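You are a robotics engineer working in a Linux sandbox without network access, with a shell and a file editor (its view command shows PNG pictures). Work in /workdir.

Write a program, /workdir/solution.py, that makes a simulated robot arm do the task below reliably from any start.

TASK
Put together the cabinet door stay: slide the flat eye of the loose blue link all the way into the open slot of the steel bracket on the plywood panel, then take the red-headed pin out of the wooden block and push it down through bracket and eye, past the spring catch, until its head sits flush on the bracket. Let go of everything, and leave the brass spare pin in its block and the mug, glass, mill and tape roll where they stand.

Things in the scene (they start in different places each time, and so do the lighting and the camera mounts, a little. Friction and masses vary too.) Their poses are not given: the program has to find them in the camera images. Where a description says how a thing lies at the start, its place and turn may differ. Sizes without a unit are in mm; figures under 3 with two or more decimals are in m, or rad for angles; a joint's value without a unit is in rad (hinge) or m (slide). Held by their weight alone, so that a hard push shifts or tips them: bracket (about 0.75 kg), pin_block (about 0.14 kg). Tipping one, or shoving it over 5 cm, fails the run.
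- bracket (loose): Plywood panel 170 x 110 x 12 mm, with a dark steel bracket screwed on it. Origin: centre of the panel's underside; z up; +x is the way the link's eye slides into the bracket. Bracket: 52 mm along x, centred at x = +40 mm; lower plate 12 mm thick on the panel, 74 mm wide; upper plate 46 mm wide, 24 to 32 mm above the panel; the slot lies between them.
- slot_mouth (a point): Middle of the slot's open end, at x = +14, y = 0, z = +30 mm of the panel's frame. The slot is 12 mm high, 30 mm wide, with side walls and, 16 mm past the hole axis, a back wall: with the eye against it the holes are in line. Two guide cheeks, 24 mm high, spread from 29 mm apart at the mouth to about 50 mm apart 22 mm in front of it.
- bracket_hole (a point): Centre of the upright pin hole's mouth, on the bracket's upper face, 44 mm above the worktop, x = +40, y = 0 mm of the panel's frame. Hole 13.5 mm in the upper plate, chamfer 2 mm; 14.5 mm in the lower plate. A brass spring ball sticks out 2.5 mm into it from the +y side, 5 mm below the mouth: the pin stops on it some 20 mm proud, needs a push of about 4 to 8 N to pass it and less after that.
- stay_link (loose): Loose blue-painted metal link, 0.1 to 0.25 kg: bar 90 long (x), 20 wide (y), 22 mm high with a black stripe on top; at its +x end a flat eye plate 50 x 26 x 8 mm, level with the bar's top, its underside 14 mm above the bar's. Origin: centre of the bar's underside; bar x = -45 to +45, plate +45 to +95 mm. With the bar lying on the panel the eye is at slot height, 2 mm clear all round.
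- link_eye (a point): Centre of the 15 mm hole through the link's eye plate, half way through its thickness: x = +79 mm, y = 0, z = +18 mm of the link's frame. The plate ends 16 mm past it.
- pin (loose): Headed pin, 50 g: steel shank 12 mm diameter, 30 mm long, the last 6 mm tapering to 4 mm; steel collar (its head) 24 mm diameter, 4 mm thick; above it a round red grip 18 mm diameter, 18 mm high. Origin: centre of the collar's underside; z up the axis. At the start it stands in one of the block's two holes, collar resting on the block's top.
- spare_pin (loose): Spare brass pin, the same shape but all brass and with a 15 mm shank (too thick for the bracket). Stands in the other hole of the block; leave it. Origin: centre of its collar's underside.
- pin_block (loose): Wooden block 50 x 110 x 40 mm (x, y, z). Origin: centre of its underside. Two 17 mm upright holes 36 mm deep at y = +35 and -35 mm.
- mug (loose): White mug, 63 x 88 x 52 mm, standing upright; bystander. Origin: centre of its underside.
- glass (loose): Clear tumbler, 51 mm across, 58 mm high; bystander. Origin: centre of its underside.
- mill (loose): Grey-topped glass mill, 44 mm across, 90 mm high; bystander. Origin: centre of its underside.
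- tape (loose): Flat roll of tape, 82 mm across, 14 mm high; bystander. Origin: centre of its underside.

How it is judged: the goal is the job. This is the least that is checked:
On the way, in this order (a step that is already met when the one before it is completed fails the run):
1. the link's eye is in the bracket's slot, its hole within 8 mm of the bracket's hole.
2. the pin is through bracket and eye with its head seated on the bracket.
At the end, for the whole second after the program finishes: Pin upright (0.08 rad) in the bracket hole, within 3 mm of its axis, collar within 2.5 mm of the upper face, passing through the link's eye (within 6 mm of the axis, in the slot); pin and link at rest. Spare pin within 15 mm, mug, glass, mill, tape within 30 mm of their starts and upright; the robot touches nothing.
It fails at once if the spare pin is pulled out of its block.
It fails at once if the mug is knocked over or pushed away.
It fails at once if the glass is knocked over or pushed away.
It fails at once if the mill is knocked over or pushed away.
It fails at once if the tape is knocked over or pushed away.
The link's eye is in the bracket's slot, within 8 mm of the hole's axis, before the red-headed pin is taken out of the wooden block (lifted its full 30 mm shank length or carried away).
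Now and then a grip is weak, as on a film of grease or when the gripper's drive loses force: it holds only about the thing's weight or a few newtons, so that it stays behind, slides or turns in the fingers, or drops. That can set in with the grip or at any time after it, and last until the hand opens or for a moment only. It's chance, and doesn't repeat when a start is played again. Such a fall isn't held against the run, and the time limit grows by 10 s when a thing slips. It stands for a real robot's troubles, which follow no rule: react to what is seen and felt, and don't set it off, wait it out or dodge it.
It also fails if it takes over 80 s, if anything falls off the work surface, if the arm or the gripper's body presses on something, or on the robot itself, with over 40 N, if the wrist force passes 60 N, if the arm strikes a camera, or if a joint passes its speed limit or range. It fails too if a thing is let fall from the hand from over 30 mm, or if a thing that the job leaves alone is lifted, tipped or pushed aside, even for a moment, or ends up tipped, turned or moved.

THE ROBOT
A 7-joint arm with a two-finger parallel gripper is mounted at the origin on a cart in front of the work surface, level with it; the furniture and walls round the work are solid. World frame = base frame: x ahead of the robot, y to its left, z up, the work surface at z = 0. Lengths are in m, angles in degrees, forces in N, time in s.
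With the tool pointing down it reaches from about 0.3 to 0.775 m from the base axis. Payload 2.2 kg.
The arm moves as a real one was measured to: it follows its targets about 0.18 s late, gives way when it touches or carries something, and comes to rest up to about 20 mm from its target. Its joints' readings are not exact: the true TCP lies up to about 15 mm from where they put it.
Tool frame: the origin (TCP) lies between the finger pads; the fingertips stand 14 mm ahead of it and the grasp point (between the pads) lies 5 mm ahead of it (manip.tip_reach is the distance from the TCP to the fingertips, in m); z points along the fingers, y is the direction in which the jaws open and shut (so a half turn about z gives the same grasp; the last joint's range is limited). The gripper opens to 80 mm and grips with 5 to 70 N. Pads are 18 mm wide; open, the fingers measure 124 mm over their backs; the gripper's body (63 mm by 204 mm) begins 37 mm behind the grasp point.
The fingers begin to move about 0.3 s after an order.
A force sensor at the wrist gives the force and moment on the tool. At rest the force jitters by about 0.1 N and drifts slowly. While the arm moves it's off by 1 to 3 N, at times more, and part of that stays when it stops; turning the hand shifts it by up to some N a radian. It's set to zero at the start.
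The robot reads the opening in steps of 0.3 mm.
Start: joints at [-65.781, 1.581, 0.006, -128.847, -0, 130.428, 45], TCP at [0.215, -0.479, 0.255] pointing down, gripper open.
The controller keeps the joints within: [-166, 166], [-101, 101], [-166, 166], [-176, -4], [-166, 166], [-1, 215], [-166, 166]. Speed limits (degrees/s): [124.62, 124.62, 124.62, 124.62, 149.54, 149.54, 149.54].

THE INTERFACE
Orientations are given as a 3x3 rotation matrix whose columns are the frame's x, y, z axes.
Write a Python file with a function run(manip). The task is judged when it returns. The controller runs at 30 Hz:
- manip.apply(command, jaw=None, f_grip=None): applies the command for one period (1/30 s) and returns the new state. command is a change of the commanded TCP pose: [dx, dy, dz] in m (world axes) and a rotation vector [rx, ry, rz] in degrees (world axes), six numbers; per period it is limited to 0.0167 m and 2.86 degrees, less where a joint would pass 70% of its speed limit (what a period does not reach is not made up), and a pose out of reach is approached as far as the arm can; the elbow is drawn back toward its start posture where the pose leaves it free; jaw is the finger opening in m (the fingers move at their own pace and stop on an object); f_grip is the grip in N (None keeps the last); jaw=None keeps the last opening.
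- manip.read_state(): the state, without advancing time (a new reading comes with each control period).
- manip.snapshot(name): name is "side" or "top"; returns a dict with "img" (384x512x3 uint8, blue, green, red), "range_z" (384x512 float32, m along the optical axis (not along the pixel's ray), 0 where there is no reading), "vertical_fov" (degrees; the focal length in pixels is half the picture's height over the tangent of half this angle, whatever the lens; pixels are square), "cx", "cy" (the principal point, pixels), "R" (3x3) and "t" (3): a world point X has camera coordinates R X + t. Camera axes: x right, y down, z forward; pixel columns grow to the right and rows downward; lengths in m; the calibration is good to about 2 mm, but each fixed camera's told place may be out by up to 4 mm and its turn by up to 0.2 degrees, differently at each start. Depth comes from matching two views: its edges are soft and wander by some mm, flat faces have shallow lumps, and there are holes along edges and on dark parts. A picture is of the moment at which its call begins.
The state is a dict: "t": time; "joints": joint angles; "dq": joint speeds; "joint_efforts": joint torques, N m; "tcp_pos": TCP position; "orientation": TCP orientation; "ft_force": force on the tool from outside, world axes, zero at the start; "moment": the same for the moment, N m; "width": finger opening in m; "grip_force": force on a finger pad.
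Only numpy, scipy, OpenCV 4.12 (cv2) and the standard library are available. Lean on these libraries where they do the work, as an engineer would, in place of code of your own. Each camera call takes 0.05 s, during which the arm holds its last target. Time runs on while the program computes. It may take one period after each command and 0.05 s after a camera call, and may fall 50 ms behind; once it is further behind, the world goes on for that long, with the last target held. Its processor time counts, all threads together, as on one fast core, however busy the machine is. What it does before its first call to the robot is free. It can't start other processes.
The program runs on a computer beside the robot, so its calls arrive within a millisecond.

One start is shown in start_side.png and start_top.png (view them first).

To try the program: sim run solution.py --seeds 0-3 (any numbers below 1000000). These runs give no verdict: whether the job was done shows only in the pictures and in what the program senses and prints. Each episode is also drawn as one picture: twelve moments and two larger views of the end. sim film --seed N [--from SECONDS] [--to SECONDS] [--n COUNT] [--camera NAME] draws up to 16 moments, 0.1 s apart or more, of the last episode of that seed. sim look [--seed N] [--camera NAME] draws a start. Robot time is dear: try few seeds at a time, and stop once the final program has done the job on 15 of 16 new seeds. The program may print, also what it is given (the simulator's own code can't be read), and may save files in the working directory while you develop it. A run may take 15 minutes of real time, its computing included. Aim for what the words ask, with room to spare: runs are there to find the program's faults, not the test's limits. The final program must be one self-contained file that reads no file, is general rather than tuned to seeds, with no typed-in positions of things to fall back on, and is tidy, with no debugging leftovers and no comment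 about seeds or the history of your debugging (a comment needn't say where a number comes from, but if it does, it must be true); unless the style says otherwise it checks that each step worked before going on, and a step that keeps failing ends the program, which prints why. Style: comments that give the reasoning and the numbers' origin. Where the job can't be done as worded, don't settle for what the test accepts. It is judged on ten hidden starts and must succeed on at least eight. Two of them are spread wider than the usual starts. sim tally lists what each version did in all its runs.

View /workdir/start_side.png

View /workdir/start_top.png

```bash
cd /workdir; ls -la; sim --help; sim run --help; sim film --help; sim look --help; nproc; python3 -c "import numpy, scipy, cv2; print(numpy.__version__, scipy.__version__, cv2.__version__)"; python3 -c "import matplotlib"
```

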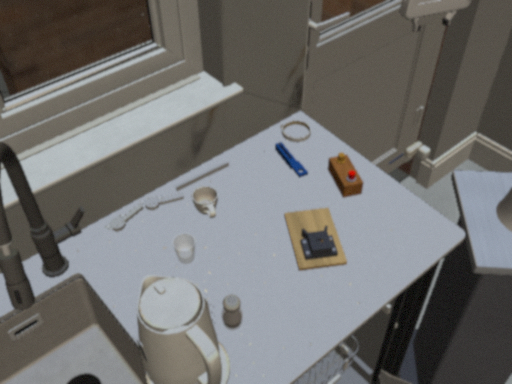

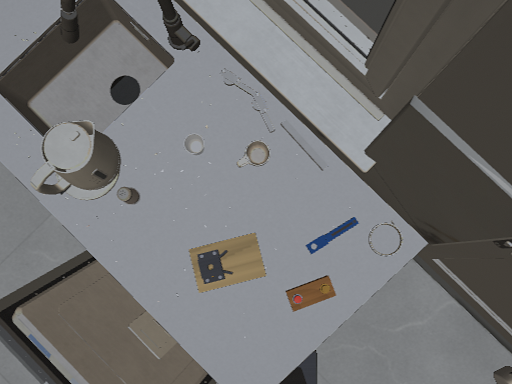

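```text
total 536
drwxr-xr-x  3 agent agent   4096 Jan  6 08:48 .
drwxr-xr-x 23 root  root    4096 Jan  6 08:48 ..
drwxr-xr-x  2 agent agent   4096 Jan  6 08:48 pics
-rw-r--r--  1 agent agent 305490 Jan  1  1970 start_side.png
-rw-r--r--  1 agent agent 227759 Jan  1  1970 start_top.png
usage: sim [-h] {run,look,film,tally} ...

positional arguments:
  {run,look,film,tally}

options:
  -h, --help            show this help message and exit
usage: sim run [-h] [--seeds SEEDS] [--film] program

positional arguments:
  program

options:
  -h, --help     show this help message and exit
  --seeds SEEDS
  --film
usage: sim film [-h] [--seed SEED] [--from START] [--to STOP] [--n N]
                [--camera CAMERA]

options:
  -h, --help       show this help message and exit
  --seed SEED
  --from START
  --to STOP
  --n N
  --camera CAMERA
usage: sim look [-h] [--seed SEED] [--camera CAMERA]

options:
  -h, --help       show this help message and exit
  --seed SEED
  --camera CAMERA
4
2.3.5 1.16.1 4.12.0
Traceback (most recent call last):
  File "<string>", line 1, in <module>
    import matplotlib
ModuleNotFoundError: No module named 'matplotlib'
```

```bash
cd /workdir; mkdir -p d; cat > grab.py <<'E'
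import numpy as np, time, os
def run(manip):
    s=manip.read_state()
    print({k:(np.round(v,4).tolist()) for k,v in s.items()})
    print([a for a in dir(manip) if not a.startswith('_')], manip.tip_reach)
    out={}
    for n in ('top','side'):
        for i in range(4):
            f=manip.snapshot(n)
            for k,v in f.items(): out[f'{n}{i}_{k}']=v
        print(n,{k:np.round(v,4).tolist() for k,v in f.items() if k not in('img','range_z')}, -f['R'].T@f['t'])
    k=len([x for x in os.listdir('/workdir/d') if x.startswith('g')])
    np.savez_compressed(f'/workdir/d/g{k}.npz',**out)
E
sim run grab.py --seeds 0-0; ls d pics; sim tally
```

```text
seed 0: ran (2.25 s, 0.55 s of it while the program computed)
  peaks (forces smoothed over 0.04 s; joint_speed as a share of its limit): {'wrist_N': 0.08, 'joint_speed': 0.0}
  printed:
    {'t': 0.0, 'joints': [-65.7814, 1.6858, 0.0059, -128.9336, -0.0, 130.4223, 45.0002], 'dq': [-0.044, -0.0008, -0.0399, -0.0137, 0.0214, 0.0937, 0.0038], 'joint_efforts': [-0.0151, -29.6814, 0.0391, 21.1924, 0.473, 2.38, 0.0102], 'tcp_pos': [0.2151, -0.4781, 0.2532], 'orientation': [[0.4103, -0.9119, -0.0014], [-0.9119, -0.4103, 0.0031], [-0.0034, -0.0, -1.0]], 'ft_force': [0.0, 0.0, 0.0], 'moment': [-0.0031, -0.002, -0.0047], 'grip_force': 0.0, 'width': 0.0805}
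    ['IKError', 'apply', 'read_state', 'snapshot', 'tip_reach'] 0.0136
    top {'vertical_fov': 38.1264, 'cx': 261.9531, 'cy': 200.4777, 'R': [[0.0041, -1.0, 0.0018], [-0.9963, -0.0042, -0.0855], [0.0855, -0.0015, -0.9963]], 't': [0.0497, 0.6604, 1.3163]} [0.54523087 0.05447474 1.36785129]
    side {'vertical_fov': 37.7606, 'cx': 255.5969, 'cy': 199.2566, 'R': [[-0.9958, -0.091, -0.0104], [-0.0559, 0.6943, -0.7175], [0.0725, -0.7139, -0.6964]], 't': [0.6389, 0.063, 1.3392]} [0.54269028 0.97049203 0.98448639]
1 run
d:
g0.npz

pics:
version 1, grab.py: 1 runs, on seeds 0; peak wrist force 0 N, highest fall 0 mm, largest shift of a thing to be left alone 0 mm
The program as it stands hasn't run.
```

```bash
cd /workdir; cat > v.py <<'E'
import numpy as np, cv2, sys
d=np.load(sys.argv[1])
def cloud(n):
    z=d[n+'_range_z'];f=192/np.tan(np.radians(d[n+'_vertical_fov'])/2)
    v,u=np.mgrid[:384,:512]
    P=np.stack([(u-d[n+'_cx'])/f*z,(v-d[n+'_cy'])/f*z,z],-1)
    return (P-d[n+'_t'])@d[n+'_R'], z>0
rows=[]
for n in('top0','side0'):
    X,ok=cloud(n)
    h=cv2.applyColorMap(np.clip((X[...,2]+.02)/.09*255,0,255).astype(np.uint8),cv2.COLORMAP_JET);h[~ok]=0
    rows.append(np.hstack([d[n+'_img'],h]))
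    a=d[n+'_img'].astype(float)-d[n[:-1]+'1_img'];print(a.std(), np.median(np.abs(d[n+'_range_z']-d[n[:-1]+'1_range_z'])))
cv2.imwrite('a.png',cv2.resize(np.vstack(rows),None,fx=1.5,fy=1.5,interpolation=cv2.INTER_NEAREST))
E
python3 v.py d/g0.npz
```

View /workdir/a.png

```text
0.71435604521319 0.0033245683
2.7353504743793344 0.0035784245
```

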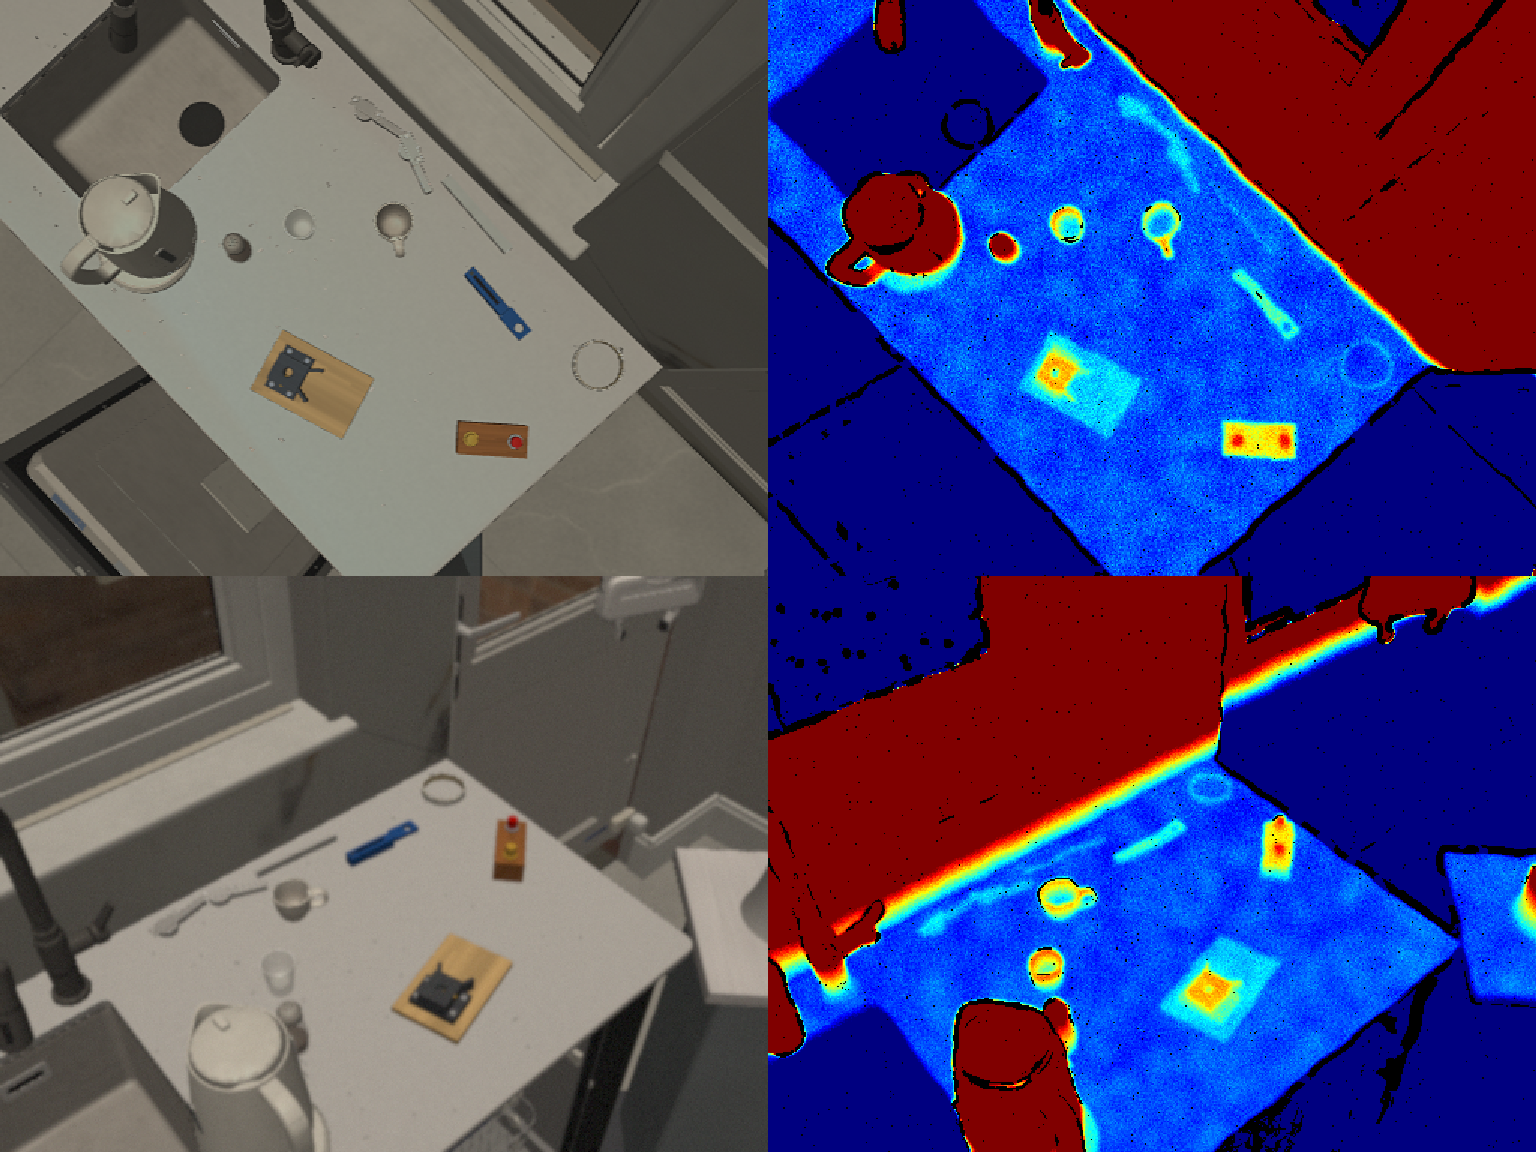

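```bash
cd /workdir; for s in 1 2 3 4 5 6 7 8 9 10 11 12; do sim look --seed $s --camera top; done; sim look --seed 1;  sim look --seed 1 --camera foo; ls pics
```

```text
picture: /workdir/pics/look_1.png
picture: /workdir/pics/look_2.png
picture: /workdir/pics/look_3.png
picture: /workdir/pics/look_4.png
picture: /workdir/pics/look_5.png
picture: /workdir/pics/look_6.png
picture: /workdir/pics/look_7.png
picture: /workdir/pics/look_8.png
picture: /workdir/pics/look_9.png
picture: /workdir/pics/look_10.png
picture: /workdir/pics/look_11.png
picture: /workdir/pics/look_12.png
picture: /workdir/pics/look_13.png
look_1.png
look_10.png
look_11.png
look_12.png
look_13.png
look_2.png
look_3.png
look_4.png
look_5.png
look_6.png
look_7.png
look_8.png
look_9.png
refused: cameras: side, top
```

```bash
cd /workdir; python3 -c "
import cv2,numpy as np
I=[cv2.imread(f'pics/look_{i}.png') for i in range(1,14)]
print([i.shape for i in I])
I=[cv2.resize(i,(512,384)) for i in I]
cv2.imwrite('a.png',np.vstack([np.hstack(I[i:i+4]) for i in (0,4,8)]))"
```

View /workdir/a.png

View /workdir/pics/look_13.png

```text
[(384, 512, 3), (384, 512, 3), (384, 512, 3), (384, 512, 3), (384, 512, 3), (384, 512, 3), (384, 512, 3), (384, 512, 3), (384, 512, 3), (384, 512, 3), (384, 512, 3), (384, 512, 3), (384, 512, 3)]
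```

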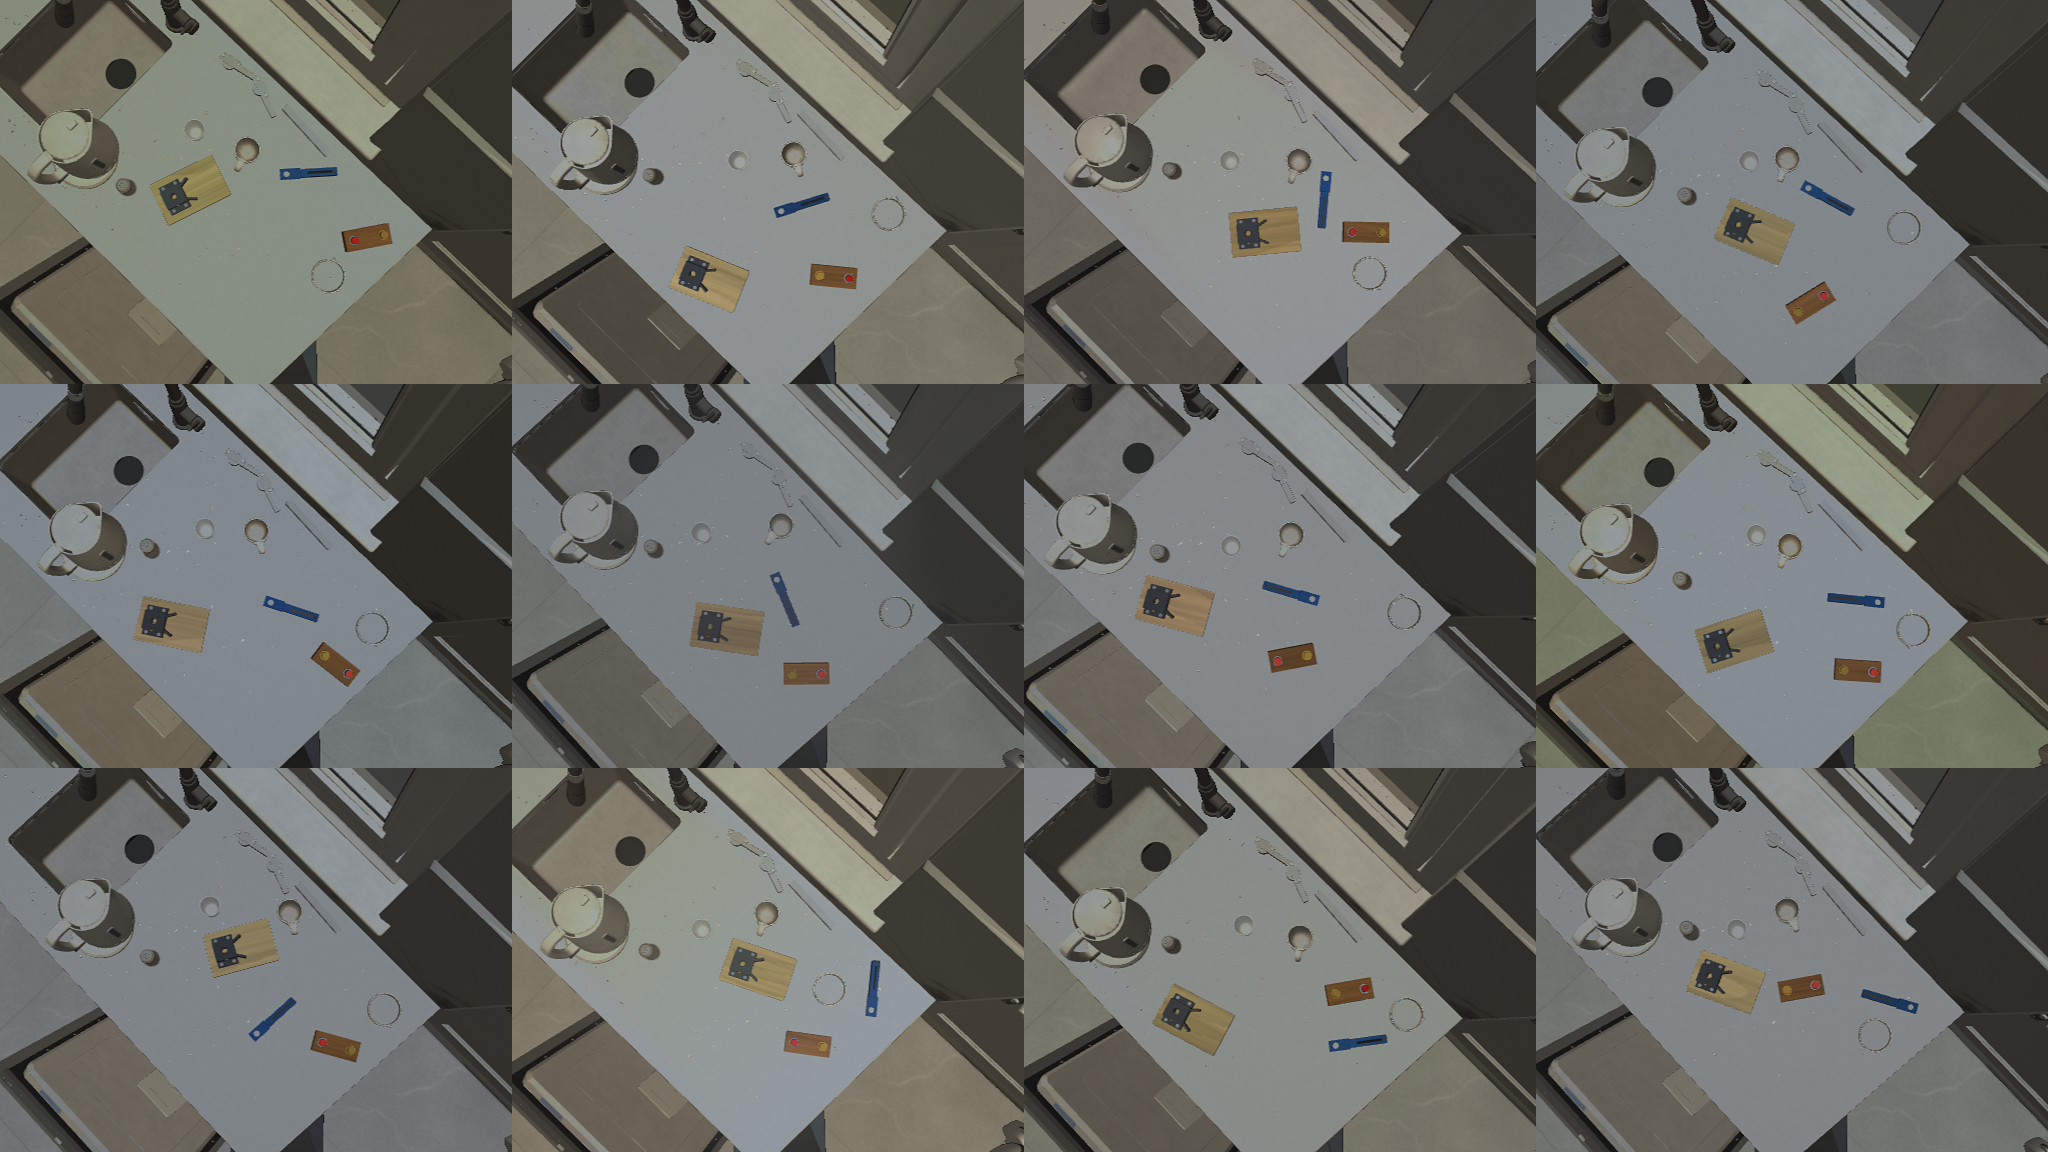

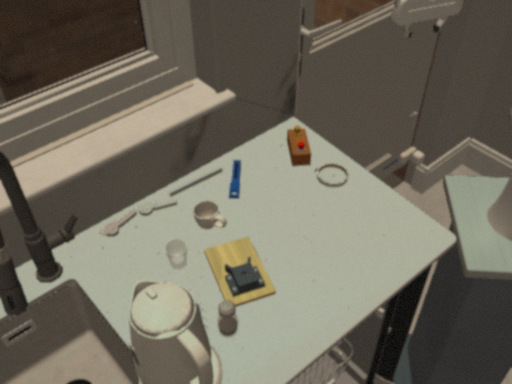

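```bash
cd /workdir; cat > hm.py <<'E'
import numpy as np, cv2, sys
d=np.load(sys.argv[1])
def cloud(n):
    z=d[n+'_range_z'];f=192/np.tan(np.radians(d[n+'_vertical_fov'])/2)
    v,u=np.mgrid[:384,:512]
    P=np.stack([(u-d[n+'_cx'])/f*z,(v-d[n+'_cy'])/f*z,z],-1)
    return ((P-d[n+'_t'])@d[n+'_R'])[z>0]
P=np.vstack([cloud(f'{n}{i}') for n in('top','side') for i in range(4)])
H=np.full((250,300),-1.)
i=((1.1-P[:,0])/.004).astype(int);j=((.6-P[:,1])/.004).astype(int)
k=(i>=0)&(i<250)&(j>=0)&(j<300)
np.maximum.at(H,(i[k],j[k]),P[k,2])
h=cv2.applyColorMap(np.clip((H+.05)/.45*255,0,255).astype(np.uint8),cv2.COLORMAP_JET);h[H<-.05]=0
h=cv2.resize(h,None,fx=4,fy=4,interpolation=0)
for x in np.arange(.1,1.1,.1):
    r=int((1.1-x)*1000);cv2.line(h,(0,r),(1200,r),(255,255,255));cv2.putText(h,f'{x:.1f}',(0,r-3),0,.5,(255,255,255))
for y in np.arange(-.5,.6,.1):
    r=int((.6-y)*1000);cv2.line(h,(r,0),(r,1000),(255,255,255));cv2.putText(h,f'{y:.1f}',(r+2,12),0,.5,(255,255,255))
cv2.imwrite('a.png',h)
for n in('top','side'):
    P=np.vstack([cloud(f'{n}{i}') for i in range(4)])
    P=P[(abs(P[:,2])<.012)&(abs(P[:,0]-.6)<.25)&(abs(P[:,1]-.05)<.35)]
    for _ in range(4):
        A=np.c_[P[:,0]-.55,P[:,1],np.ones(len(P))];c=np.linalg.lstsq(A,P[:,2],rcond=None)[0];r=P[:,2]-A@c;P=P[abs(r)<2.5*r.std()]
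    print(n,c,r.std())
E
python3 hm.py d/g0.npz
```

View /workdir/a.png

```text
top [ 0.00054844 -0.00041273 -0.00178755] 0.003210334225008254
side [-0.00103766  0.00222656 -0.00240624] 0.0025465605920862236
```

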